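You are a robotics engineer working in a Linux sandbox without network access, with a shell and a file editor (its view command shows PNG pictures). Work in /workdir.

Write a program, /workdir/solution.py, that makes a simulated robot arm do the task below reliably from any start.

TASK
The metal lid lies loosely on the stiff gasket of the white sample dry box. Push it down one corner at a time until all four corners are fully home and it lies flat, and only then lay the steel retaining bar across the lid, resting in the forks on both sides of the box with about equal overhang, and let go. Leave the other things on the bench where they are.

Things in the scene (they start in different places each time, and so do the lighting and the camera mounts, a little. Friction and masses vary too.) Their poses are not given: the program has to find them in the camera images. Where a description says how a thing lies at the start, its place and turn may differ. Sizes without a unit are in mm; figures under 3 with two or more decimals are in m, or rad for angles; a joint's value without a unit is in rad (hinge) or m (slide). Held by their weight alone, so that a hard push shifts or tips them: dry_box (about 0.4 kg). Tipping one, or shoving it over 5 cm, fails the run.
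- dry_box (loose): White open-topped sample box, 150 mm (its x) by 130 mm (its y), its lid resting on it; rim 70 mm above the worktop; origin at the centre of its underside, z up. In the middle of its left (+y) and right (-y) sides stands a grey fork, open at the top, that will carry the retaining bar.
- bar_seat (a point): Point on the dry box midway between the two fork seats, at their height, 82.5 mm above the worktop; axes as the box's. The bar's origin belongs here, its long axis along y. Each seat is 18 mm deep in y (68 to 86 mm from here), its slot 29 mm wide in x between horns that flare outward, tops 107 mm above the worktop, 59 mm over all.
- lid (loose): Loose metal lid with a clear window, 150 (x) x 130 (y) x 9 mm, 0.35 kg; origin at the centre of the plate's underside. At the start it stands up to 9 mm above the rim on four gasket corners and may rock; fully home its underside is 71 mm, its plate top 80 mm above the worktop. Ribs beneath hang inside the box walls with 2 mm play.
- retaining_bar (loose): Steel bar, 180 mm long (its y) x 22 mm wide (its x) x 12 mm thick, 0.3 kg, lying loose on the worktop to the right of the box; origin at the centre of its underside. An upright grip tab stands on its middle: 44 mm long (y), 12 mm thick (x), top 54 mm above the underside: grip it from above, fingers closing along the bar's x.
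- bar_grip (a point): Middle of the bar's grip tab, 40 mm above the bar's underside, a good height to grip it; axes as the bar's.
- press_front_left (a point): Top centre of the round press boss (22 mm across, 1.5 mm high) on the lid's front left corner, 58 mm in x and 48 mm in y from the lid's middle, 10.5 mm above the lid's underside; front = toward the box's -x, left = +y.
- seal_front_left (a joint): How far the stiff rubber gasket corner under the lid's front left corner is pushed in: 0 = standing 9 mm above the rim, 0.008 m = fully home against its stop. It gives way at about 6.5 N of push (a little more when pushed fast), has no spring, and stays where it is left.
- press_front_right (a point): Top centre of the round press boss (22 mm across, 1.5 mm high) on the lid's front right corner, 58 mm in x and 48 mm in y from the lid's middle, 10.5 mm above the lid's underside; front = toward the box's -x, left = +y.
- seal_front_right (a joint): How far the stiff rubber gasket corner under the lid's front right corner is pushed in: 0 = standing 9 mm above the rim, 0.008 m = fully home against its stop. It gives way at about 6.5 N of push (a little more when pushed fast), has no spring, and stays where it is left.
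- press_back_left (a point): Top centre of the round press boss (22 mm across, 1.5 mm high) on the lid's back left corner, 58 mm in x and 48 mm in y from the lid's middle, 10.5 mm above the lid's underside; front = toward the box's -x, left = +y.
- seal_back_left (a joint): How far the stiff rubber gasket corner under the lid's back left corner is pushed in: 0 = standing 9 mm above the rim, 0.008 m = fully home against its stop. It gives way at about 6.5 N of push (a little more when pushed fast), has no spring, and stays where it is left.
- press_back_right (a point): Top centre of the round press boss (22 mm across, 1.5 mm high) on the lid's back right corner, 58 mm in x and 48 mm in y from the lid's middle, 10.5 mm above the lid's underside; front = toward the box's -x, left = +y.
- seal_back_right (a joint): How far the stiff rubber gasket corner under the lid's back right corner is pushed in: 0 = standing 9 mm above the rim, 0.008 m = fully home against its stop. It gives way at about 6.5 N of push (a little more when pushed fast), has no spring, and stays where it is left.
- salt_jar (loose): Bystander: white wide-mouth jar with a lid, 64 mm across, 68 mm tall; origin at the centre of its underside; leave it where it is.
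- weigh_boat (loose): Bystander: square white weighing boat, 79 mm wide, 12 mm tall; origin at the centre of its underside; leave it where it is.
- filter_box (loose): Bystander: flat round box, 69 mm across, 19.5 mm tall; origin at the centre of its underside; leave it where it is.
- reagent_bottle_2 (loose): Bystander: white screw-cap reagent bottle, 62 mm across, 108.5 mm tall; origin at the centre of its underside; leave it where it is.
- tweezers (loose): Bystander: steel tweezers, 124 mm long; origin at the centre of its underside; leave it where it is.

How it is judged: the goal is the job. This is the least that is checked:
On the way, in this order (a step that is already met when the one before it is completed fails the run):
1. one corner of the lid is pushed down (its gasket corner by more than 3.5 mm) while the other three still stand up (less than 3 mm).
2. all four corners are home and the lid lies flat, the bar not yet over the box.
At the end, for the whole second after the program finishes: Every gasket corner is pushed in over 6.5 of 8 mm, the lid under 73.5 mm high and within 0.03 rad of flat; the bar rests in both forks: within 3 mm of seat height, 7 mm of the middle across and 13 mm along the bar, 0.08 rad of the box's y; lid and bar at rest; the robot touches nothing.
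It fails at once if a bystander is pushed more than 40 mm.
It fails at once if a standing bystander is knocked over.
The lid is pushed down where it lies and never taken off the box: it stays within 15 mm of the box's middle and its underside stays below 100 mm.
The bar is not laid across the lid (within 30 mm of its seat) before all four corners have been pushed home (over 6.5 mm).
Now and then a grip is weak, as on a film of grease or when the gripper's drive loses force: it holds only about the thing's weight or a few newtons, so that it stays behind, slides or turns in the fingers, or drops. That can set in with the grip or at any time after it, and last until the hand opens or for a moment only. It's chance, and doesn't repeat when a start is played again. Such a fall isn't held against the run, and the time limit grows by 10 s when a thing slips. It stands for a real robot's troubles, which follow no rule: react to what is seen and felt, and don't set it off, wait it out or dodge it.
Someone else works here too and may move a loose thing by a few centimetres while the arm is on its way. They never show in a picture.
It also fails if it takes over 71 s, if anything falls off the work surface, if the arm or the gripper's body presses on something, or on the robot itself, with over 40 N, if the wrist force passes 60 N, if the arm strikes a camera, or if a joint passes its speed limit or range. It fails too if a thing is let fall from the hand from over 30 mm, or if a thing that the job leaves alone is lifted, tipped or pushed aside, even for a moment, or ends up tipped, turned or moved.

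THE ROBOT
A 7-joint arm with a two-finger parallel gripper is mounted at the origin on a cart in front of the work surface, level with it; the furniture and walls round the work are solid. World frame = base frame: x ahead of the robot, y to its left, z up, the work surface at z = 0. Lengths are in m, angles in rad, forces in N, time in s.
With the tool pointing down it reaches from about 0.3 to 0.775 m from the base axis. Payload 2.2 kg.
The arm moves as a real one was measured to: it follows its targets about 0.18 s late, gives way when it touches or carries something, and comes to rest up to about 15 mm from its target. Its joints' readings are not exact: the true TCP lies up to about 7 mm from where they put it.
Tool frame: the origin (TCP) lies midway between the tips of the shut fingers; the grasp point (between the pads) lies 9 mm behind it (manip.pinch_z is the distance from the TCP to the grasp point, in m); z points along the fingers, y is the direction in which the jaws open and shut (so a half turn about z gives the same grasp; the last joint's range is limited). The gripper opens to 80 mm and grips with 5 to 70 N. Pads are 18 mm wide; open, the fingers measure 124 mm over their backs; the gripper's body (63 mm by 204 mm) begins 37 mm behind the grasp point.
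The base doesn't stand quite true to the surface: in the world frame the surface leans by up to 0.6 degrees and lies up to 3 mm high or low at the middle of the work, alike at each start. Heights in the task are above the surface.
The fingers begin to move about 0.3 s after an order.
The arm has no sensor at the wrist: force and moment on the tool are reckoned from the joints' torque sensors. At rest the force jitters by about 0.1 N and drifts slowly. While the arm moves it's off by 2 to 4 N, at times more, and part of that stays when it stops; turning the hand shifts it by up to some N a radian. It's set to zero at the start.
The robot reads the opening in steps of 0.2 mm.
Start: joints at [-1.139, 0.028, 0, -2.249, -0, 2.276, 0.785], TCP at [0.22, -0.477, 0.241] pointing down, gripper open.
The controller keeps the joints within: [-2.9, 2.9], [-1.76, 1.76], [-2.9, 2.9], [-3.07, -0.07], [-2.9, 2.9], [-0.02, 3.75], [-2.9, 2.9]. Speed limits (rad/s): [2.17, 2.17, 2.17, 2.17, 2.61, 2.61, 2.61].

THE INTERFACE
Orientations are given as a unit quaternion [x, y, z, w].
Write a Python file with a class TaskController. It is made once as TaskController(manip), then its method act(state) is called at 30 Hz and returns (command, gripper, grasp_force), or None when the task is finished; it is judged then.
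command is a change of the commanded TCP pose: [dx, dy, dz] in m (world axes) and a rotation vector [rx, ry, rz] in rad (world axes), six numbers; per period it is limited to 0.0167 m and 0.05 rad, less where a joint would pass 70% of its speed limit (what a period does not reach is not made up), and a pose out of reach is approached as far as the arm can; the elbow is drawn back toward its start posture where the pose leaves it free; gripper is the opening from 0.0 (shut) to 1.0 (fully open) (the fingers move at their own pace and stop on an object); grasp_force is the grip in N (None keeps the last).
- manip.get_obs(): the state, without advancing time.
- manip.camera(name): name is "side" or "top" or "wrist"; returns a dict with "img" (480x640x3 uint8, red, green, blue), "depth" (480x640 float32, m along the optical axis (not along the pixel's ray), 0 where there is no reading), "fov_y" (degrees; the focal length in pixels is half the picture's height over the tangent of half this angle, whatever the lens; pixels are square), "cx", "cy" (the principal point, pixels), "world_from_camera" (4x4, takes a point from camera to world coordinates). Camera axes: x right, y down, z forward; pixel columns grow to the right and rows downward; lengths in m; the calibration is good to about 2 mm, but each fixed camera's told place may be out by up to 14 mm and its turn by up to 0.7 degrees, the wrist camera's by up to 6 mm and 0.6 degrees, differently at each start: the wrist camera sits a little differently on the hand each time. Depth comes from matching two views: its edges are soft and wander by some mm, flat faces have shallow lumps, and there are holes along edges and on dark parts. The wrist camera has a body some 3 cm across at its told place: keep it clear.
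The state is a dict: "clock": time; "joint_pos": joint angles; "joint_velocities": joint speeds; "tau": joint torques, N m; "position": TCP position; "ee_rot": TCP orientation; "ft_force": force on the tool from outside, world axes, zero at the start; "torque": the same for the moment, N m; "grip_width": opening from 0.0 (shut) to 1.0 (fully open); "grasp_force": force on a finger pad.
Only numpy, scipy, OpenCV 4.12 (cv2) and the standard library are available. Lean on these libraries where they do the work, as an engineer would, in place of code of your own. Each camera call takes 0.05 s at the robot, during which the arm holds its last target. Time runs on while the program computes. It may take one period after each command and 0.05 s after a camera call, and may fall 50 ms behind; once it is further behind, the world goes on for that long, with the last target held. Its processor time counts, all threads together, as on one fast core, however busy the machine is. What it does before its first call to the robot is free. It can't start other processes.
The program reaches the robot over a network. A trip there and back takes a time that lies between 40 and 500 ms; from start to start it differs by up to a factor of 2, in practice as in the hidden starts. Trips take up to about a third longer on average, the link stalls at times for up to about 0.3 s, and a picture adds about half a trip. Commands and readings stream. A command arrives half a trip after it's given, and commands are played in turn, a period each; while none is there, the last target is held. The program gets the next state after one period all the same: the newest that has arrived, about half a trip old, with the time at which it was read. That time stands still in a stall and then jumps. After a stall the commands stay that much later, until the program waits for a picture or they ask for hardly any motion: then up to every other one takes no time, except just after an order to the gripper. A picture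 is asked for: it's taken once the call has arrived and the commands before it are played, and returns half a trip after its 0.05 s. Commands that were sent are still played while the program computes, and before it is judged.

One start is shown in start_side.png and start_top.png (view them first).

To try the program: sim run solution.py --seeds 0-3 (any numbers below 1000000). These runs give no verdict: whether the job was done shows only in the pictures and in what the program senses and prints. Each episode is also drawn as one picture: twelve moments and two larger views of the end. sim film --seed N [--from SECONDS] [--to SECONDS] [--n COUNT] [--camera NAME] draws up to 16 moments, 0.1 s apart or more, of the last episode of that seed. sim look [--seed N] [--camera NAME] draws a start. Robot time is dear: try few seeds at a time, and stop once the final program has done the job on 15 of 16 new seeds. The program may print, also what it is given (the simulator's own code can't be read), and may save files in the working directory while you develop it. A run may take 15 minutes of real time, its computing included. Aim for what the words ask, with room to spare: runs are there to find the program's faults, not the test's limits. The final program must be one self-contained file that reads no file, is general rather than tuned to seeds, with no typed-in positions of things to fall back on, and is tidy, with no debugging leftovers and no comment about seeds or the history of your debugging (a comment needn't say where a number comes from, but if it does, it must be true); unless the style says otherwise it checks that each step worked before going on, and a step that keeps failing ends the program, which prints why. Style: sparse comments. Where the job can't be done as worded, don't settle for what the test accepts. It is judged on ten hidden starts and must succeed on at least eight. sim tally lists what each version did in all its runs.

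View /workdir/start_side.png

View /workdir/start_top.png

```bash
cd /workdir; ls -la; sim --help; sim run --help; sim look --help; sim film --help; nproc; python3 -c "import numpy,scipy,cv2;print(numpy.__version__,scipy.__version__,cv2.__version__)"; python3 -c "import matplotlib"
```

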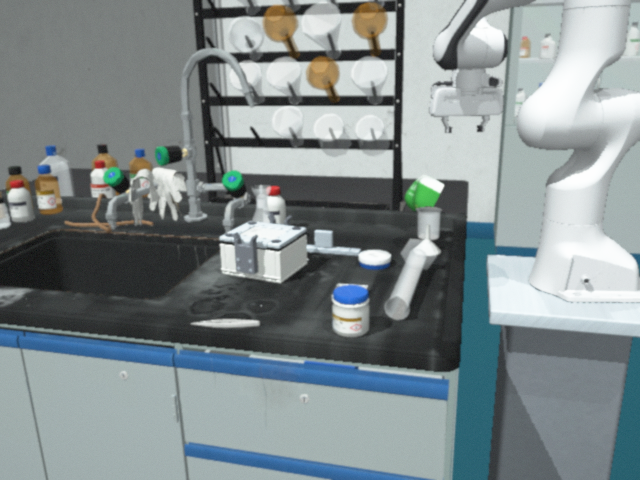

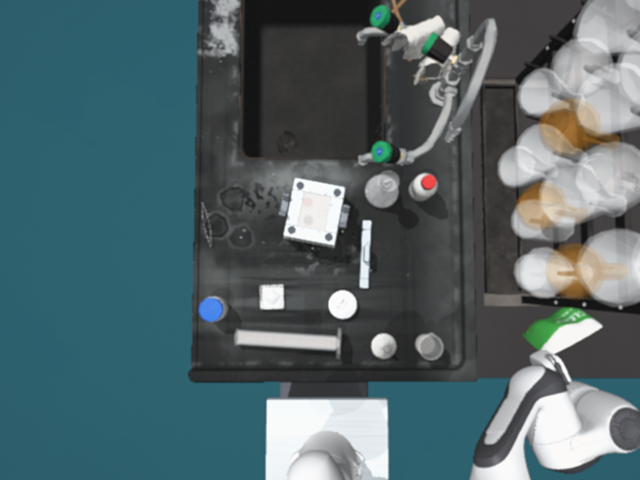

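```text
total 800
drwxr-xr-x  3 agent agent   4096 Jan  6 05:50 .
drwxr-xr-x 23 root  root    4096 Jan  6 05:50 ..
drwxr-xr-x  2 agent agent   4096 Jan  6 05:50 pics
-rw-r--r--  1 agent agent 457093 Jan  1  1970 start_side.png
-rw-r--r--  1 agent agent 347200 Jan  1  1970 start_top.png
usage: sim [-h] {run,look,film,tally} ...

positional arguments:
  {run,look,film,tally}

options:
  -h, --help            show this help message and exit
usage: sim run [-h] [--seeds SEEDS] [--film] program

positional arguments:
  program

options:
  -h, --help     show this help message and exit
  --seeds SEEDS
  --film
usage: sim look [-h] [--seed SEED] [--camera CAMERA]

options:
  -h, --help       show this help message and exit
  --seed SEED
  --camera CAMERA
usage: sim film [-h] [--seed SEED] [--from START] [--to STOP] [--n N]
                [--camera CAMERA]

options:
  -h, --help       show this help message and exit
  --seed SEED
  --from START
  --to STOP
  --n N
  --camera CAMERA
4
2.3.5 1.16.1 4.12.0
Traceback (most recent call last):
  File "<string>", line 1, in <module>
    import matplotlib
ModuleNotFoundError: No module named 'matplotlib'
```

```bash
cd /workdir; for s in 1 2 3 4 5 6; do sim look --seed $s --camera top; done; sim look --seed 1 --camera wrist; ls pics; sim tally
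```

```text
picture: /workdir/pics/look_1.png
picture: /workdir/pics/look_2.png
picture: /workdir/pics/look_3.png
picture: /workdir/pics/look_4.png
picture: /workdir/pics/look_5.png
picture: /workdir/pics/look_6.png
picture: /workdir/pics/look_7.png
look_1.png
look_2.png
look_3.png
look_4.png
look_5.png
look_6.png
look_7.png
no runs yet
```

```bash
cd /workdir; python3 -c "
import cv2,numpy as np
ims=[cv2.imread(f'pics/look_{i}.png') for i in range(1,8)]
print([i.shape for i in ims])
c=[cv2.resize(i[100:420,170:500],None,fx=1.8,fy=1.8) for i in ims[:6]]
cv2.imwrite('m.png',np.vstack([np.hstack(c[:3]),np.hstack(c[3:])]))"
```

View /workdir/m.png

View /workdir/pics/look_7.png

```text
[(480, 640, 3), (480, 640, 3), (480, 640, 3), (480, 640, 3), (480, 640, 3), (480, 640, 3), (480, 640, 3)]
```

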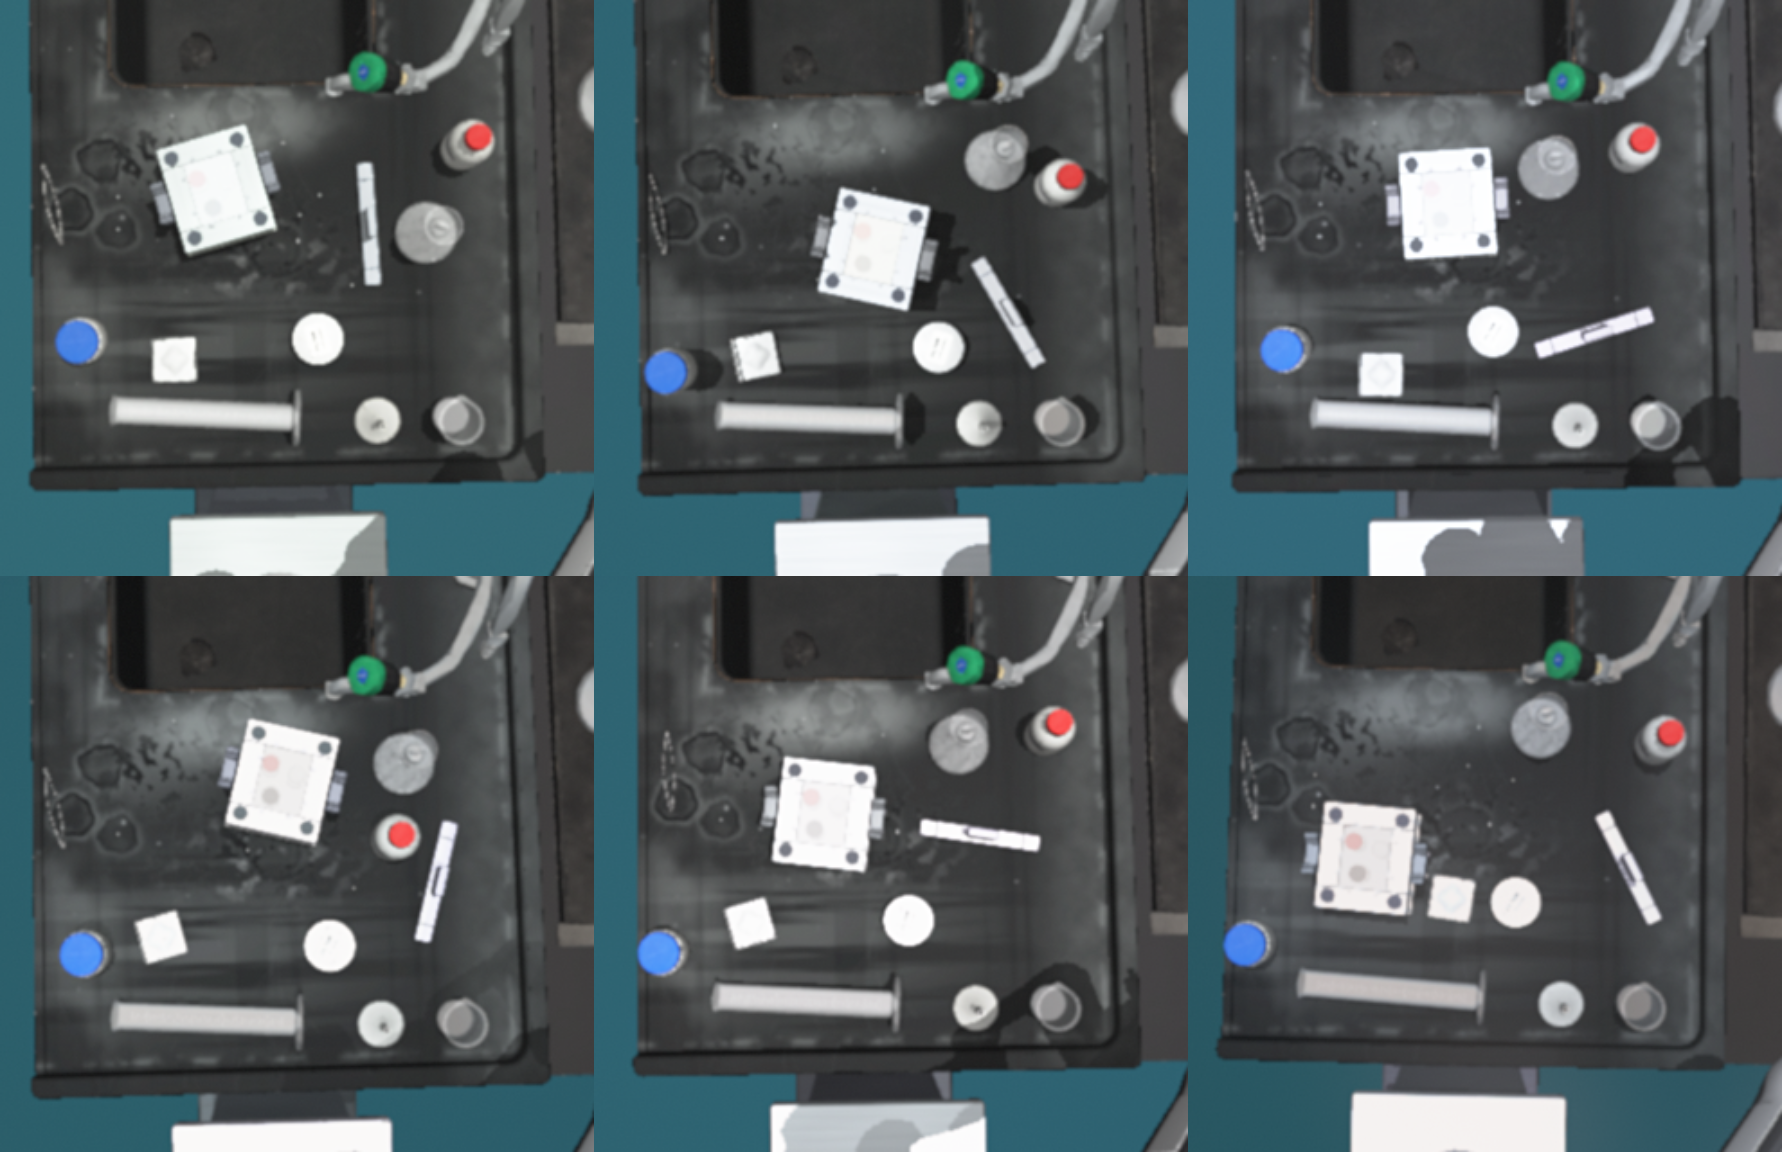

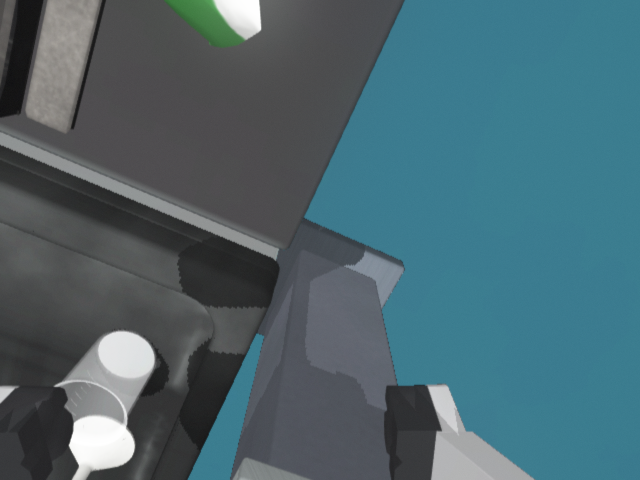

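```bash
cd /workdir; mkdir -p d; cat > p0.py <<'E'
import pickle,time,numpy as np,os
class TaskController:
    def __init__(s,m):
        s.m=m; s.n=0
    def act(s,st):
        s.n+=1
        if s.n==1:
            print(st, s.m.pinch_z, [a for a in dir(s.m) if not a.startswith('_')])
            d={'st':st}
            for c in ('top','side','wrist'):
                d[c]=s.m.camera(c); print(c,s.m.get_obs()['clock'],{k:v for k,v in d[c].items() if k not in('img','depth')})
            pickle.dump(d,open('/workdir/d/s%d.pkl'%len([f for f in os.listdir('/workdir/d') if f[0]=='s']),'wb'))
        print(s.n,st['clock'])
        if s.n>4: return None
        return np.zeros(6),1.0,None
E
sim run p0.py --seeds 1-4 | head -120; ls d
```

```text
seed 1: ran (1.99 s)
  peaks (forces smoothed over 0.04 s; joint_speed as a share of its limit): {'wrist_N': 0.08, 'joint_speed': 0.0}
  printed:
    {'clock': 0.0, 'joint_pos': array([-1.13909371e+00,  2.64897923e-02,  1.15295587e-04, -2.24801948e+00,
            1.71299940e-06,  2.27616527e+00,  7.85397623e-01]), 'joint_velocities': array([-1.60530827e-03, -5.63028187e-05,  2.10064607e-03,  1.76674051e-03,
            1.10061860e-03,  1.99944261e-03,  9.27936561e-04]), 'tau': array([-9.12783018e-02, -2.86867345e+01, -2.46079683e-02,  2.07941948e+01,
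            4.98748084e-01,  2.23334878e+00,  2.20233813e-01]), 'position': array([ 0.21987727, -0.4771392 ,  0.24208335]), 'ee_rot': array([ 8.42175739e-01, -5.39202503e-01,  6.98496773e-04,  4.44623072e-04]), 'ft_force': array([0., 0., 0.]), 'torque': array([ 0.00232116, -0.00531071,  0.00157123]), 'grasp_force': 0.0, 'grip_width': 1.0002484472049689} 0.0088 ['MotionError', 'camera', 'get_obs', 'pinch_z']
    top 0.1167 {'fov_y': 49.6938000177511, 'cx': 320.63692320428396, 'cy': 245.37406562908882, 'world_from_camera': array([[-0.01902587, -0.99933385,  0.03114264,  0.47413871],
           [-0.99979249,  0.01924292,  0.00668481,  0.0104089 ],
           [-0.00727963, -0.03100899, -0.9994926 ,  1.38365412],
           [ 0.        ,  0.        ,  0.        ,  1.        ]])}
    side 0.3 {'fov_y': 44.08012212376046, 'cx': 310.22137702113355, 'cy': 240.72097942151387, 'world_from_camera': array([[-0.97134917, -0.07133759,  0.22669746,  0.22274508],
           [-0.23760005,  0.31235908, -0.91977063,  1.23075169],
           [-0.00519679, -0.94728177, -0.32035955,  0.49790692],
           [ 0.        ,  0.        ,  0.        ,  1.        ]])}
    wrist 0.4833 {'fov_y': 56.40763865698649, 'cx': 323.52343923287015, 'cy': 238.1694147273715, 'world_from_camera': array([[-0.90814491, -0.3915611 , -0.14816453,  0.23398212],
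           [-0.41865383,  0.848235  ,  0.32438612, -0.55682755],
           [-0.00133865,  0.35661925, -0.93424885,  0.33533485],
           [ 0.        ,  0.        ,  0.        ,  1.        ]])}
    1 0.0
    2 0.5083
    3 0.55
    4 0.5833
    5 0.6083
seed 2: ran (2.1 s)
  peaks (forces smoothed over 0.04 s; joint_speed as a share of its limit): {'wrist_N': 0.08, 'joint_speed': 0.0}
  printed:
    {'clock': 0.0, 'joint_pos': array([-1.13908573e+00,  2.64899954e-02,  1.19111782e-04, -2.24801412e+00,
           -4.74251965e-06,  2.27617003e+00,  7.85401578e-01]), 'joint_velocities': array([ 0.00114776,  0.00068732,  0.00120526, -0.00120438,  0.00087054,
            0.00104845,  0.00035181]), 'tau': array([ -0.09465925, -28.70709325,  -0.0577578 ,  20.76754996,
             0.48506684,   2.22633542,   0.19658987]), 'position': array([ 0.2198836 , -0.47713979,  0.24208599]), 'ee_rot': array([ 8.42178978e-01, -5.39197436e-01,  7.01374536e-04,  4.49317860e-04]), 'ft_force': array([0., 0., 0.]), 'torque': array([ 0.00058458,  0.00304978, -0.00166102]), 'grasp_force': 0.0, 'grip_width': 1.0002484472049689} 0.0088 ['MotionError', 'camera', 'get_obs', 'pinch_z']
    top 0.2333 {'fov_y': 49.6938000177511, 'cx': 320.63692320428396, 'cy': 245.37406562908882, 'world_from_camera': array([[-3.06920646e-02, -9.97923252e-01,  5.66319795e-02,
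             4.67474599e-01],
           [-9.99422373e-01,  3.14666324e-02,  1.28363546e-02,
            -1.24146238e-03],
           [-1.45917144e-02, -5.62052931e-02, -9.98312600e-01,
             1.42137875e+00],
           [ 0.00000000e+00,  0.00000000e+00,  0.00000000e+00,
             1.00000000e+00]])}
    side 0.3917 {'fov_y': 44.08012212376046, 'cx': 310.22137702113355, 'cy': 240.72097942151387, 'world_from_camera': array([[-0.96558739, -0.05361323,  0.25449284,  0.23003265],
           [-0.25832998,  0.31099569, -0.9146296 ,  1.23065525],
           [-0.03010993, -0.94889794, -0.31414343,  0.49439826],
           [ 0.        ,  0.        ,  0.        ,  1.        ]])}
    wrist 0.5667 {'fov_y': 56.40763865698649, 'cx': 323.52343923287015, 'cy': 238.1694147273715, 'world_from_camera': array([[-0.908145  , -0.39156092, -0.14816445,  0.23397717],
           [-0.41865364,  0.84823508,  0.32438616, -0.55683094],
           [-0.00133866,  0.35661925, -0.93424885,  0.33533616],
           [ 0.        ,  0.        ,  0.        ,  1.        ]])}
    1 0.0
    2 0.6083
    3 0.6417
    4 0.675
    5 0.7
seed 3: ran (1.85 s)
  peaks (forces smoothed over 0.04 s; joint_speed as a share of its limit): {'wrist_N': 0.08, 'joint_speed': 0.0}
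  printed:
    {'clock': 0.0, 'joint_pos': array([-1.13909148e+00,  2.64889278e-02,  1.13185425e-04, -2.24801480e+00,
            9.69887746e-06,  2.27616214e+00,  7.85403449e-01]), 'joint_velocities': array([ 1.74892931e-04,  1.05516505e-03, -2.79476624e-04, -7.70428848e-04,
           -3.24266946e-05, -5.49303119e-04,  1.08759267e-04]), 'tau': array([ -0.07214072, -28.69762161,  -0.04617784,  20.74729397,
             0.4844902 ,   2.23920927,   0.22486288]), 'position': array([ 0.21987866, -0.47713998,  0.24208556]), 'ee_rot': array([ 8.42172806e-01, -5.39207082e-01,  7.01141008e-04,  4.42733961e-04]), 'ft_force': array([0., 0., 0.]), 'torque': array([-0.00154483, -0.0021476 , -0.00328405]), 'grasp_force': 0.0, 'grip_width': 1.0002484472049689} 0.0088 ['MotionError', 'camera', 'get_obs', 'pinch_z']
    top 0.1 {'fov_y': 49.6938000177511, 'cx': 320.63692320428396, 'cy': 245.37406562908882, 'world_from_camera': array([[-1.22090515e-02, -9.99172862e-01,  3.87882754e-02,
             4.81784906e-01],
           [-9.99904570e-01,  1.24503943e-02,  5.98659361e-03,
            -1.11569889e-03],
           [-6.46457119e-03, -3.87114832e-02, -9.99229518e-01,
             1.41458950e+00],
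           [ 0.00000000e+00,  0.00000000e+00,  0.00000000e+00,
             1.00000000e+00]])}
    side 0.2333 {'fov_y': 44.08012212376046, 'cx': 310.22137702113355, 'cy': 240.72097942151387, 'world_from_camera': array([[-0.95980478, -0.11045433,  0.25802059,  0.20436771],
           [-0.27949161,  0.29204048, -0.91465665,  1.23178566],
           [ 0.02567533, -0.95000642, -0.31117291,  0.49253537],
           [ 0.        ,  0.        ,  0.        ,  1.        ]])}
    wrist 0.3583 {'fov_y': 56.40763865698649, 'cx': 323.52343923287015, 'cy': 238.1694147273715, 'world_from_camera': array([[-0.90814491, -0.39156113, -0.14816445,  0.23398392],
           [-0.41865383,  0.848235  ,  0.32438611, -0.55682571],
           [-0.00133872,  0.35661921, -0.93424887,  0.33533436],
           [ 0.        ,  0.        ,  0.        ,  1.        ]])}
    1 0.0
    2 0.3833
    3 0.4167
    4 0.45
    5 0.4833
seed 4: ran (1.85 s)
  peaks (forces smoothed over 0.04 s; joint_speed as a share of its limit): {'wrist_N': 0.08, 'joint_speed': 0.0}
  printed:
    {'clock': 0.0, 'joint_pos': array([-1.13909232e+00,  2.64900421e-02,  1.17436259e-04, -2.24801004e+00,
            2.95072746e-06,  2.27616174e+00,  7.85390573e-01]), 'joint_velocities': array([-0.00055294, -0.00080423, -0.00076732,  0.00059394,  0.00068239,
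            0.00021138,  0.00010393]), 'tau': array([ -0.08669955, -28.72504367,  -0.05428315,  20.77161752,
             0.47440022,   2.255535  ,   0.19121675]), 'position': array([ 0.21988035, -0.47714111,  0.24208701]), 'ee_rot': array([ 8.42178376e-01, -5.39198380e-01,  7.01147018e-04,  4.45728051e-04]), 'ft_force': array([0., 0., 0.]), 'torque': array([ 0.00609986, -0.00438117,  0.00655055]), 'grasp_force': 0.0, 'grip_width': 1.0002484472049689} 0.0088 ['MotionError', 'camera', 'get_obs', 'pinch_z']
    top 0.1 {'fov_y': 49.6938000177511, 'cx': 320.63692320428396, 'cy': 245.37406562908882, 'world_from_camera': array([[-3.81748231e-02, -9.97629388e-01,  5.72563205e-02,
             4.77960047e-01],
           [-9.99267904e-01,  3.82563579e-02,  3.28199737e-04,
             7.50903214e-03],
           [-2.51783999e-03, -5.72018744e-02, -9.98359457e-01,
             1.37672694e+00],
           [ 0.00000000e+00,  0.00000000e+00,  0.00000000e+00,
             1.00000000e+00]])}
    side 0.2333 {'fov_y': 44.08012212376046, 'cx': 310.22137702113355, 'cy': 240.72097942151387, 'world_from_camera': array([[-0.96025971, -0.11144686,  0.25589233,  0.21139362],
           [-0.27774593,  0.29109091, -0.91549073,  1.22926142],
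           [ 0.02754064, -0.95018192, -0.31047678,  0.49869575],
           [ 0.        ,  0.        ,  0.        ,  1.        ]])}
    wrist 0.35 {'fov_y': 56.40763865698649, 'cx': 323.52343923287015, 'cy': 238.1694147273715, 'world_from_camera': array([[-0.90814498, -0.39156091, -0.14816461,  0.23398162],
           [-0.41865369,  0.84823497,  0.32438638, -0.55682803],
           [-0.00133863,  0.35661952, -0.93424875,  0.33533482],
           [ 0.        ,  0.        ,  0.        ,  1.        ]])}
    1 0.0
    2 0.3917
    3 0.425
    4 0.4583
    5 0.4917
seed 1 drawn, picture: /workdir/pics/film_4_1.png
seed 2 drawn, picture: /workdir/pics/film_4_2.png
seed 3 drawn, picture: /workdir/pics/film_4_3.png
seed 4 drawn, picture: /workdir/pics/film_4_4.png
4 run
s0.pkl
s1.pkl
s2.pkl
```

```bash
cd /workdir; cat > u.py <<'E'
import pickle,numpy as np,cv2
from scipy.spatial.transform import Rotation as R
def cloud(c):
    f=240/np.tan(np.radians(c['fov_y'])/2); v,u=np.mgrid[:480,:640]; d=c['depth']
    P=np.dstack([(u-c['cx'])/f*d,(v-c['cy'])/f*d,d]); T=c['world_from_camera']
    W=P@T[:3,:3].T+T[:3,3]; W[d==0]=np.nan; return W
def zc(W,lo=-.02,hi=.18):
    z=W[...,2]; im=cv2.applyColorMap(np.clip((np.nan_to_num(z)-lo)/(hi-lo)*255,0,255).astype('u1'),cv2.COLORMAP_TURBO); im[np.isnan(z)]=0; return im
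E
python3 -c "
from u import *
o=[];o2=[]
for i in range(3):
    d=pickle.load(open(f'd/s{i}.pkl','rb')); c=d['top']; W=cloud(c)
    o.append(cv2.resize(zc(W)[100:400,180:480],None,fx=2,fy=2,interpolation=0)); o2.append(cv2.resize(c['img'][100:400,180:480,::-1],None,fx=2,fy=2))
    st=d['st'];T=np.eye(4);T[:3,:3]=R.from_quat(st['ee_rot']).as_matrix();T[:3,3]=st['position']
    print(np.round(np.linalg.inv(T)@d['wrist']['world_from_camera'],4))
print(T)
cv2.imwrite('m.png',np.vstack([np.hstack(o),np.hstack(o2)]))
cv2.imwrite('m2.png',np.vstack([np.hstack([zc(cloud(d['side']),-.02,.4),zc(cloud(d['wrist']),-.1,.35)]),np.hstack([zc(cloud(d['top']),-.02,.6),d['wrist']['img'][...,::-1]])]))
"; ls d
```

View /workdir/m.png

View /workdir/m2.png

```text
[[ 2.000e-04 -9.337e-01 -3.582e-01  7.840e-02]
 [ 1.000e+00  6.000e-04 -1.200e-03  2.050e-02]
 [ 1.300e-03 -3.582e-01  9.337e-01 -9.310e-02]
 [ 0.000e+00  0.000e+00  0.000e+00  1.000e+00]]
[[ 1.000e-04 -9.337e-01 -3.582e-01  7.840e-02]
 [ 1.000e+00  6.000e-04 -1.200e-03  2.050e-02]
 [ 1.300e-03 -3.582e-01  9.337e-01 -9.310e-02]
 [ 0.000e+00  0.000e+00  0.000e+00  1.000e+00]]
[[ 1.000e-04 -9.337e-01 -3.582e-01  7.840e-02]
 [ 1.000e+00  6.000e-04 -1.200e-03  2.050e-02]
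 [ 1.300e-03 -3.582e-01  9.337e-01 -9.310e-02]
 [ 0.000e+00  0.000e+00  0.000e+00  1.000e+00]]
[[ 4.18529230e-01 -9.08203057e-01  7.00310027e-04  2.19880354e-01]
 [-9.08201807e-01 -4.18529816e-01 -1.50687973e-03 -4.77141107e-01]
 [ 1.66165340e-03 -5.34962114e-06 -9.99998619e-01  2.42087007e-01]
 [ 0.00000000e+00  0.00000000e+00  0.00000000e+00  1.00000000e+00]]
s0.pkl
s1.pkl
s2.pkl
```

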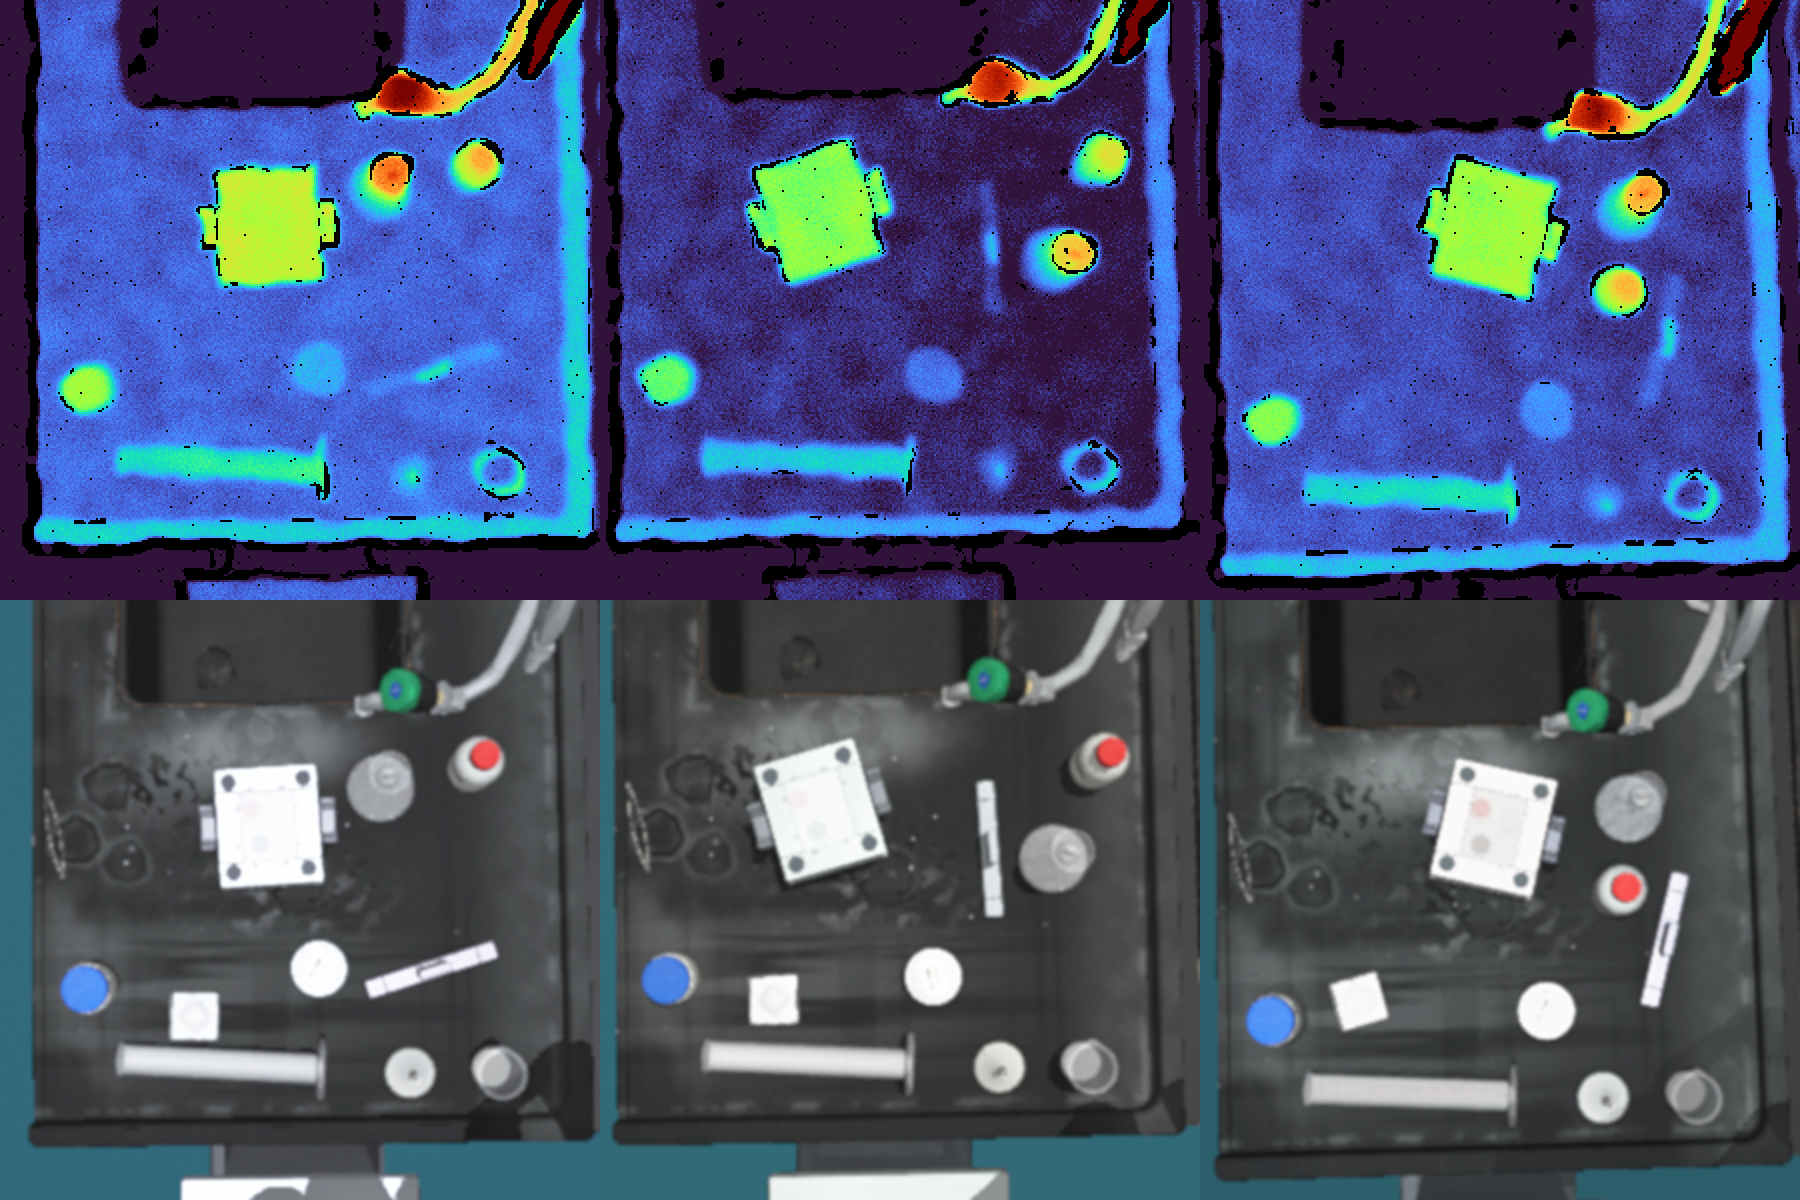

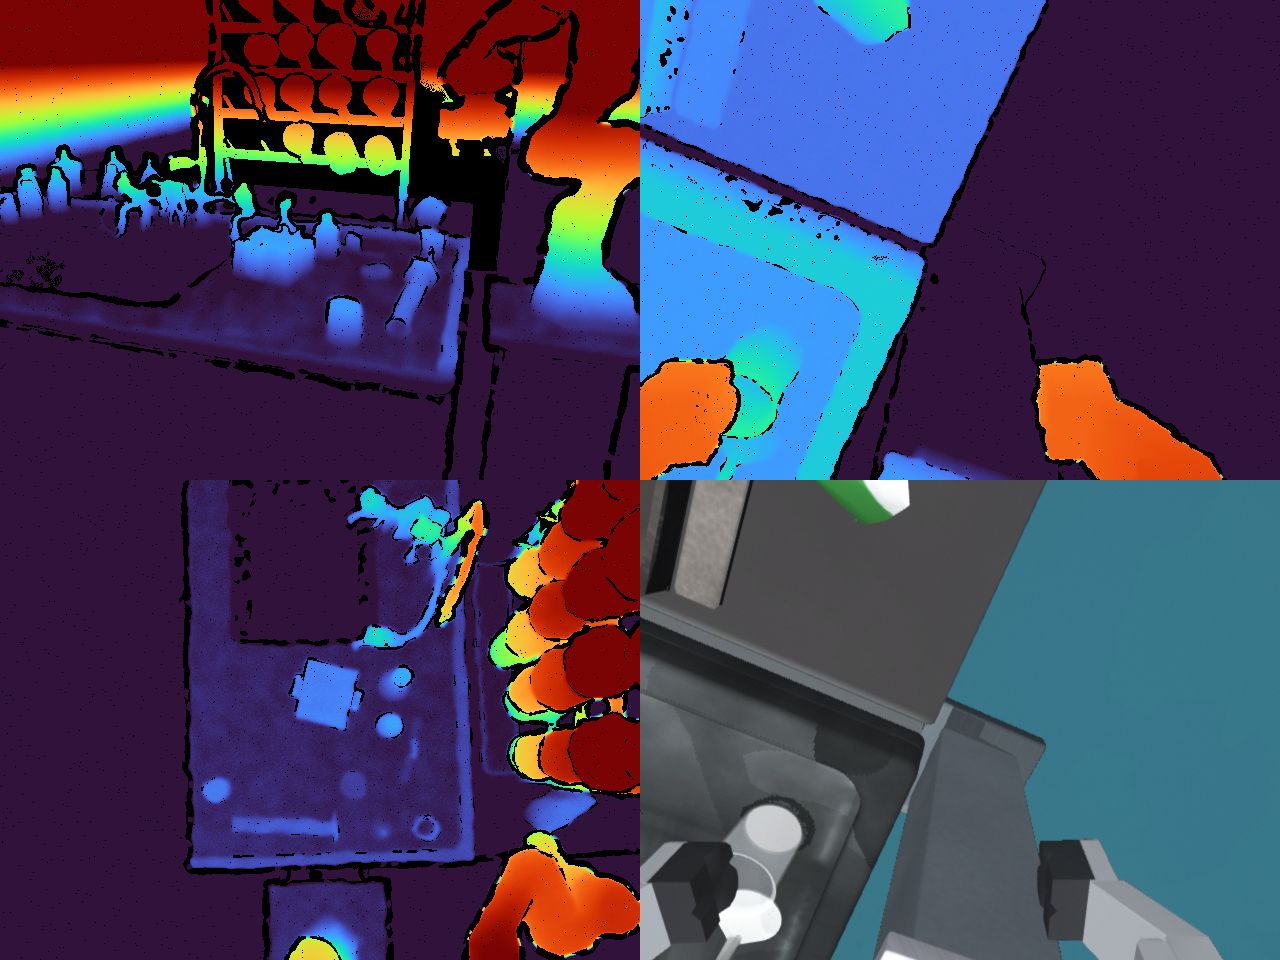

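```bash
cd /workdir; rm d/*; cat > p0.py <<'E'
import pickle,numpy as np
class TaskController:
    def __init__(s,m): s.m=m
    def act(s,st):
        d={'st':st}
        for c in ('top','side','wrist'): d[c]=s.m.camera(c)
        n='%05d'%(int(abs(d['top']['world_from_camera'][0,3])*1e7)%100000); print(n)
        pickle.dump(d,open('/workdir/d/s%s.pkl'%n,'wb'))
E
sim run p0.py --seeds 0-11 | grep -A3 ': ran' | grep -E '^seed|^    ' | paste - - > ids.txt; cat ids.txt
awk '{system("mv d/s"$NF".pkl d/start"int($2)".pkl")}' ids.txt
cat > o.py <<'E'
from u import *
o=[]
for i in range(12):
    d=pickle.load(open(f'd/start{i}.pkl','rb')); c=d['top']; W=cloud(c).reshape(-1,3); col=c['img'].reshape(-1,3)
    ok=np.isfinite(W[:,2]); W=W[ok]; col=col[ok]
    m=(W[:,0]>.25)&(W[:,0]<.68)&(abs(W[:,1])<.3); P=W[m]; A=np.c_[P[:,:2],np.ones(len(P))]; k=abs(P[:,2]-np.median(P[:,2]))<.01
    for _ in range(4):
        co=np.linalg.lstsq(A[k],P[k,2],rcond=None)[0]; k=abs(A@co-P[:,2])<.005
    print(i,co.round(4),np.std((A@co-P[:,2])[k]))
    W[:,2]-=W[:,:2]@co[:2]+co[2]
    o_=np.argsort(W[:,2]); W=W[o_]; col=col[o_]
    r=((.85-W[:,0])/.003).astype(int); cc=((.3-W[:,1])/.003).astype(int); k=(r>=0)&(r<230)&(cc>=0)&(cc<290)
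    H=np.full((230,290,3),np.nan); H[r[k],cc[k],2]=W[k,2]
    im=cv2.resize(zc(H,0,.25),None,fx=2,fy=2,interpolation=0)
    for x in np.arange(.2,.85,.1): cv2.line(im,(0,int((.85-x)/.0015)),(579,int((.85-x)/.0015)),(90,90,90))
    for y in np.arange(-.5,.3,.1): cv2.line(im,(int((.3-y)/.0015),0),(int((.3-y)/.0015),459),(90,90,90))
    o.append(im)
cv2.imwrite('m.png',np.vstack([np.hstack(o[i:i+3]) for i in (0,3,6,9)]))
E
python3 o.py
```

View /workdir/m.png

```text
seed 0: ran (1.77 s)	    42713
seed 1: ran (1.82 s)	    41387
seed 2: ran (1.92 s)	    74745
seed 3: ran (1.67 s)	    17849
seed 4: ran (1.68 s)	    79600
seed 5: ran (1.92 s)	    49360
seed 6: ran (1.75 s)	    91874
seed 7: ran (1.84 s)	    34458
seed 8: ran (1.75 s)	    36305
seed 9: ran (1.72 s)	    76052
seed 10: ran (1.72 s)	    81630
seed 11: ran (1.81 s)	    14586
0 [-0.0057  0.0094 -0.0007] 0.002547995729500677
1 [-0.0057  0.0148 -0.0115] 0.0025692397874778282
2 [0.0003 0.0085 0.0102] 0.0025751593925734764
3 [-0.0054 -0.0008  0.0059] 0.002569530209676751
4 [-0.0077  0.009  -0.0012] 0.0025498634741907638
5 [-0.0045  0.0079 -0.0127] 0.002573576170523885
6 [-0.0002  0.0015  0.0035] 0.0025717179482629034
7 [ 0.0063  0.0083 -0.0019] 0.0025621628039495243
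8 [-0.0065  0.0075  0.0051] 0.002534535785833036
9 [-0.0013  0.0064  0.0023] 0.0025776259998246524
10 [-0.0034  0.017  -0.0051] 0.0025685951984278596
11 [-0.008   0.0074  0.005 ] 0.002554481367485417
```

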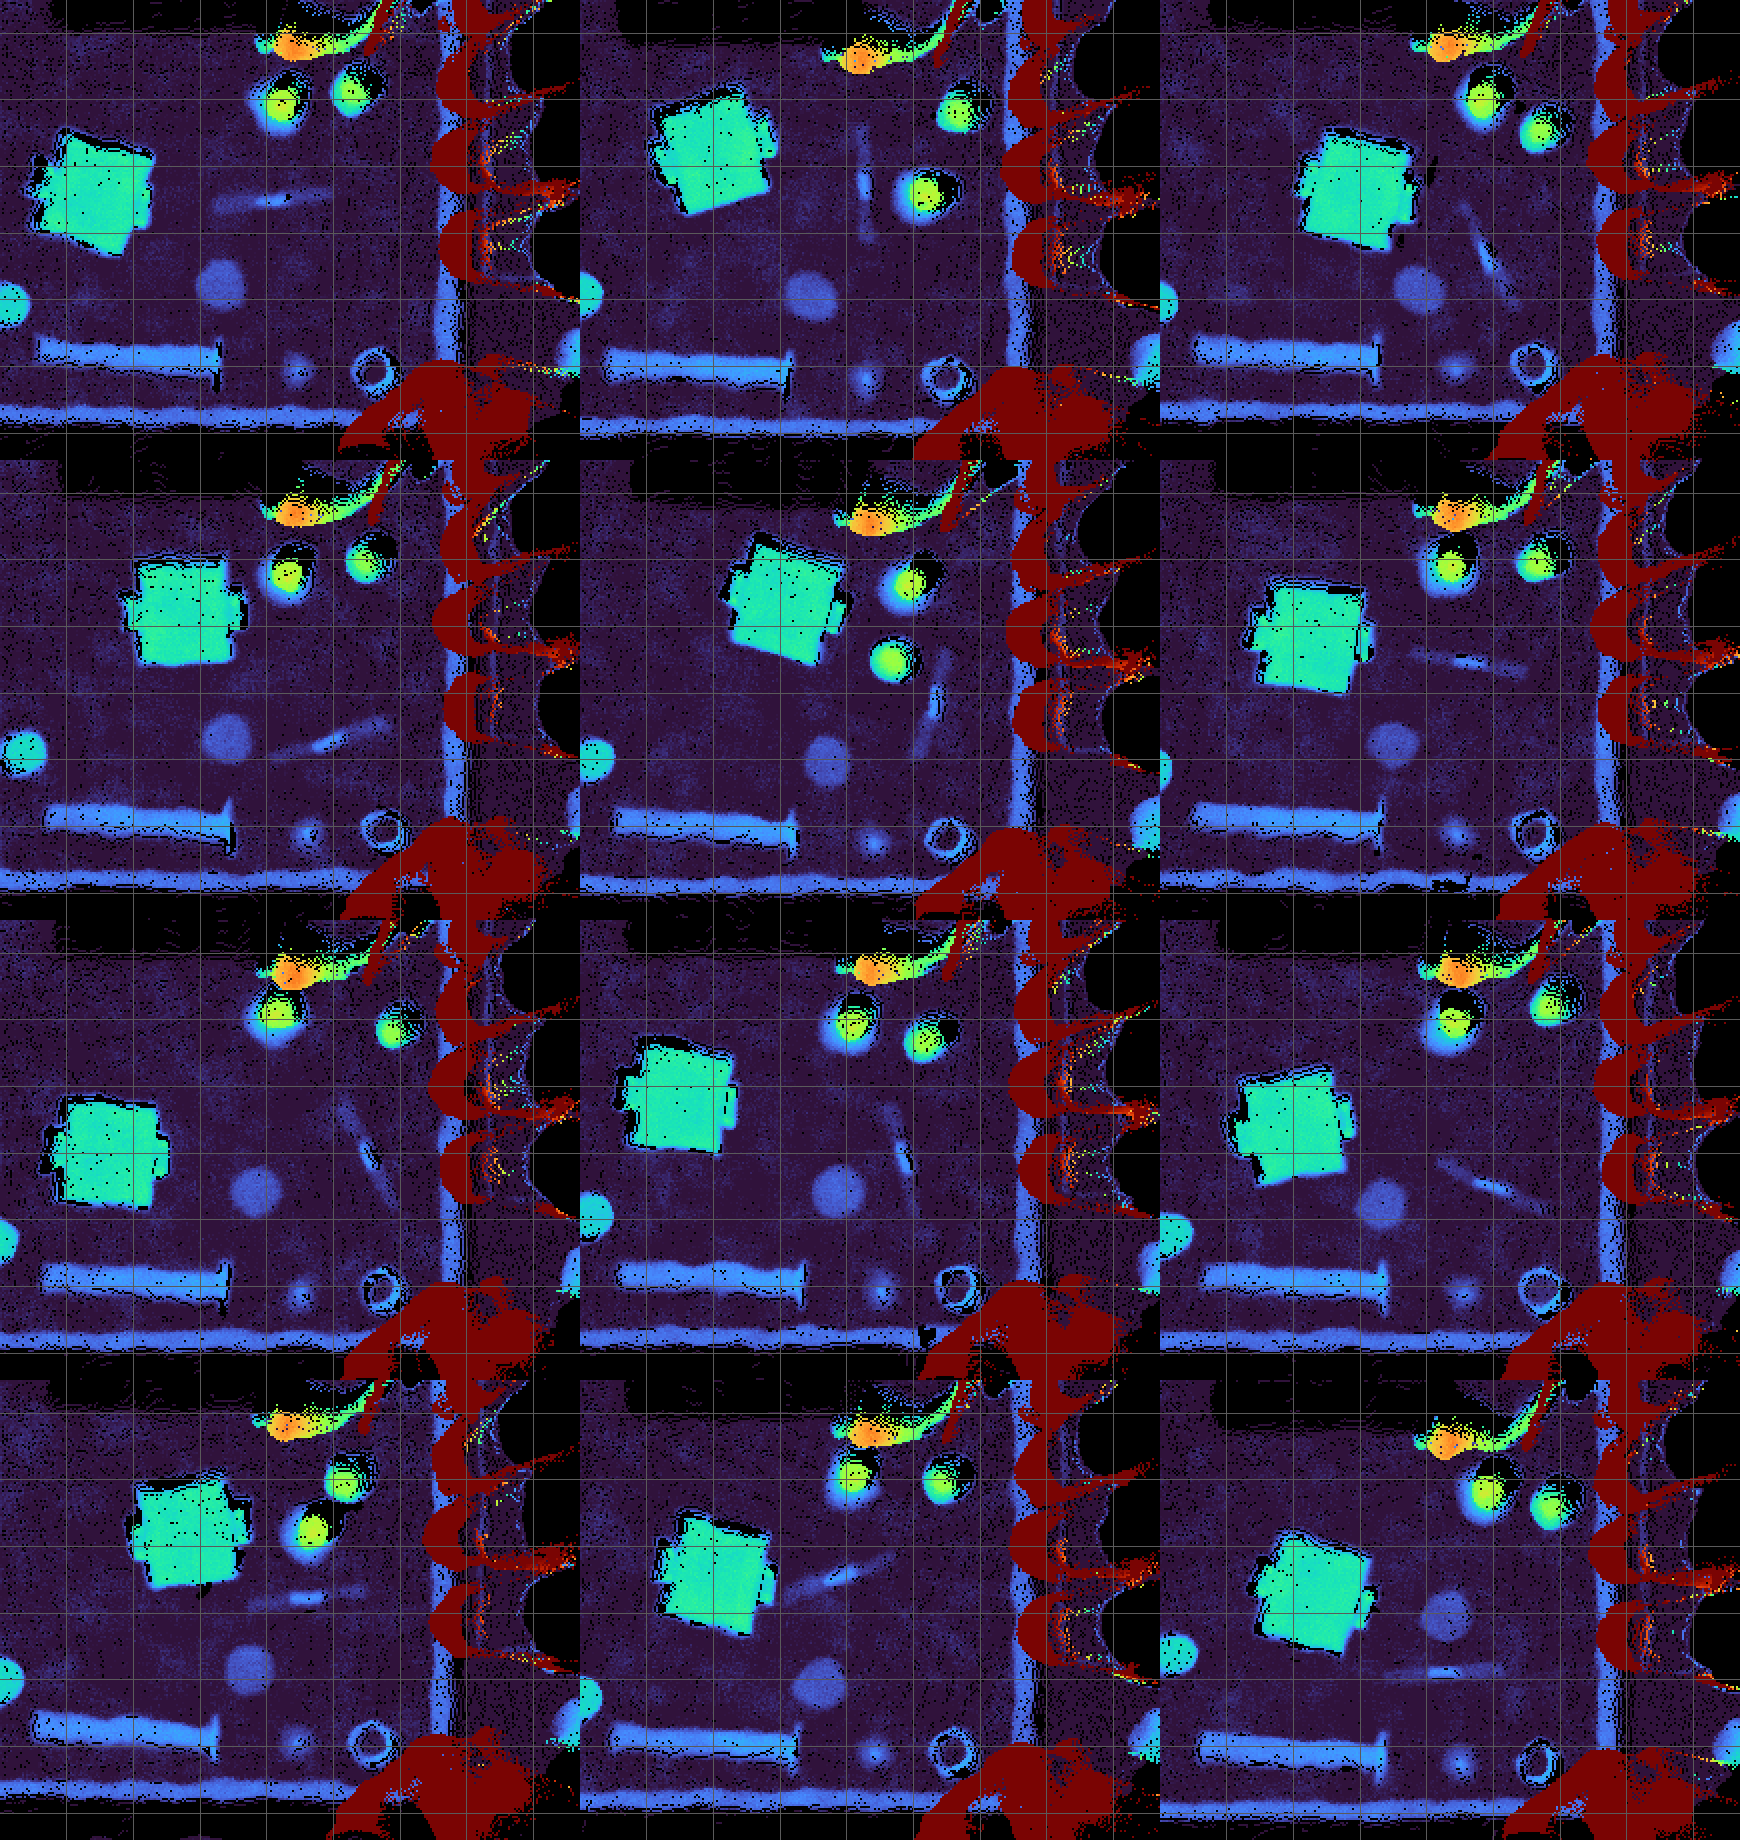

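```bash
cd /workdir; cat > per.py <<'E'
import cv2,numpy as np
from scipy.spatial.transform import Rotation as Rot
from u import cloud
def topview(c):
    W=cloud(c); P=W[::3,::3].reshape(-1,3); P=P[(P[:,0]>.25)&(P[:,0]<.7)&(abs(P[:,1])<.3)]
    A=np.c_[P[:,:2],np.ones(len(P))]; k=abs(P[:,2]-np.median(P[:,2]))<.01
    for _ in range(4):
        co=np.linalg.lstsq(A[k],P[k,2],rcond=None)[0]; k=abs(A@co-P[:,2])<.005
    return W,co
def onplane(c,uv,z):
    f=240/np.tan(np.radians(c['fov_y'])/2);T=c['world_from_camera']
    r=np.c_[(uv[:,0]-c['cx'])/f,(uv[:,1]-c['cy'])/f,np.ones(len(uv))]@T[:3,:3].T
    return T[:3,3]+r*((z-T[2,3])/r[:,2])[:,None]
def coarse(c):
    W,co=topview(c); h=W[...,2]-W[...,:2]@co[:2]-co[2]
    g=c['img'].min(2); m=((g>150)&(W[...,0]>.3)&(W[...,0]<.75)&(abs(W[...,1])<.33)).astype('u1')
    n,lab=cv2.connectedComponents(m); box=bar=None
    for i in range(1,n):
        v,u=np.nonzero(lab==i)
        if len(u)<200: continue
        hh=np.nanmedian(h[v,u]); 
        k=h[v,u]>.06 if hh>.06 else np.ones(len(u),bool)
        P=onplane(c,np.c_[u,v][k],np.nanmedian(W[v,u,2]))
        (x,y),(a,b),t=cv2.minAreaRect((P[:,:2]*1000).astype('f4')); t=np.radians(t)
        if a<b: a,b,t=b,a,t+np.pi/2
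        if hh>.07 and b>110:
            t=(t+np.pi/4)%(np.pi/2)-np.pi/4; box=(x/1e3,y/1e3,t)
        if hh<.03 and 160<a<200 and b<40: bar=(x/1e3,y/1e3,(t+np.pi/2)%np.pi-np.pi/2)
    return box,bar
if __name__=='__main__':
    import pickle
    for i in range(12):
        d=pickle.load(open(f'd/start{i}.pkl','rb')); print(i,coarse(d['top']))
    for cam in ('top','side'):
      P=cloud(d[cam]).reshape(-1,3); P=P[(P[:,0]>.33)&(P[:,0]<.7)&(P[:,1]<-.2)&(P[:,1]>-.6)]
      for z in np.arange(.15,.9,.05):
        Q=P[(P[:,2]>z)&(P[:,2]<z+.05)]
        if len(Q): print(cam,round(z,2),len(Q),np.percentile(Q[:,1],99).round(3))
E
python3 per.py
```

```text
0 ((0.5565548095703124, 0.15631999206542968, np.float64(-0.2727786688671645)), (0.5503980102539062, -0.10850749969482422, np.float64(-1.471816982115389)))
1 ((0.619536376953125, 0.095943603515625, np.float64(0.28937205996063486)), (0.5733246459960938, -0.12635433197021484, np.float64(0.049142025787768384)))
2 ((0.5611387329101563, 0.004372589111328125, np.float64(-0.23612278646525953)), (0.46586236572265627, -0.193107177734375, np.float64(0.4923747431347465)))
3 ((0.6183555908203126, 0.013582901000976562, np.float64(0.040024082101069336)), (0.4288675842285156, -0.19236537170410156, np.float64(-1.274015652287284)))
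4 ((0.63451513671875, -0.0009506378173828125, np.float64(-0.2924863272498599)), (0.484366943359375, -0.23183786010742188, np.float64(-0.2810943893709368)))
5 ((0.5800642700195312, 0.07090135955810548, np.float64(-0.13745652966140431)), (0.547654541015625, -0.16188835144042968, np.float64(1.4025663049473542)))
6 ((0.49979644775390625, 0.14137646484375, np.float64(-0.08945677943825192)), (0.4975506591796875, -0.2530107727050781, np.float64(0.4738858471354126)))
7 ((0.5797189331054687, 0.15399365234375, np.float64(-0.16336855443565756)), (0.49190460205078124, -0.18422604370117188, np.float64(0.2401727886929974)))
8 ((0.538108642578125, 0.09737356567382813, np.float64(0.16596467044529373)), (0.45178048706054685, -0.19700045776367187, np.float64(1.1390105624092977)))
9 ((0.615126220703125, 0.025382171630859374, np.float64(0.1713355672841974)), (0.52023876953125, -0.16073458862304688, np.float64(-1.443591685684023)))
10 ((0.5547161865234375, 0.09302259063720703, np.float64(-0.3018699753507539)), (0.5546714477539062, -0.08918224334716797, np.float64(-1.2213644914832265)))
11 ((0.5264075317382813, 0.069726318359375, np.float64(-0.2741026594030975)), (0.40936984252929687, -0.12700335693359374, np.float64(-1.5189049034320008)))
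top 0.15 139 -0.413
top 0.2 546 -0.387
top 0.25 700 -0.387
top 0.3 285 -0.385
top 0.35 970 -0.372
top 0.4 1781 -0.366
top 0.45 480 -0.364
top 0.5 2566 -0.354
top 0.55 2321 -0.36
top 0.6 1614 -0.356
top 0.65 5767 -0.346
top 0.7 1828 -0.36
top 0.75 792 -0.357
side 0.15 802 -0.453
side 0.2 1167 -0.418
side 0.25 914 -0.401
side 0.3 1140 -0.423
side 0.35 1090 -0.36
side 0.4 1465 -0.359
side 0.45 850 -0.37
side 0.5 1400 -0.355
side 0.55 970 -0.362
side 0.6 237 -0.383
```

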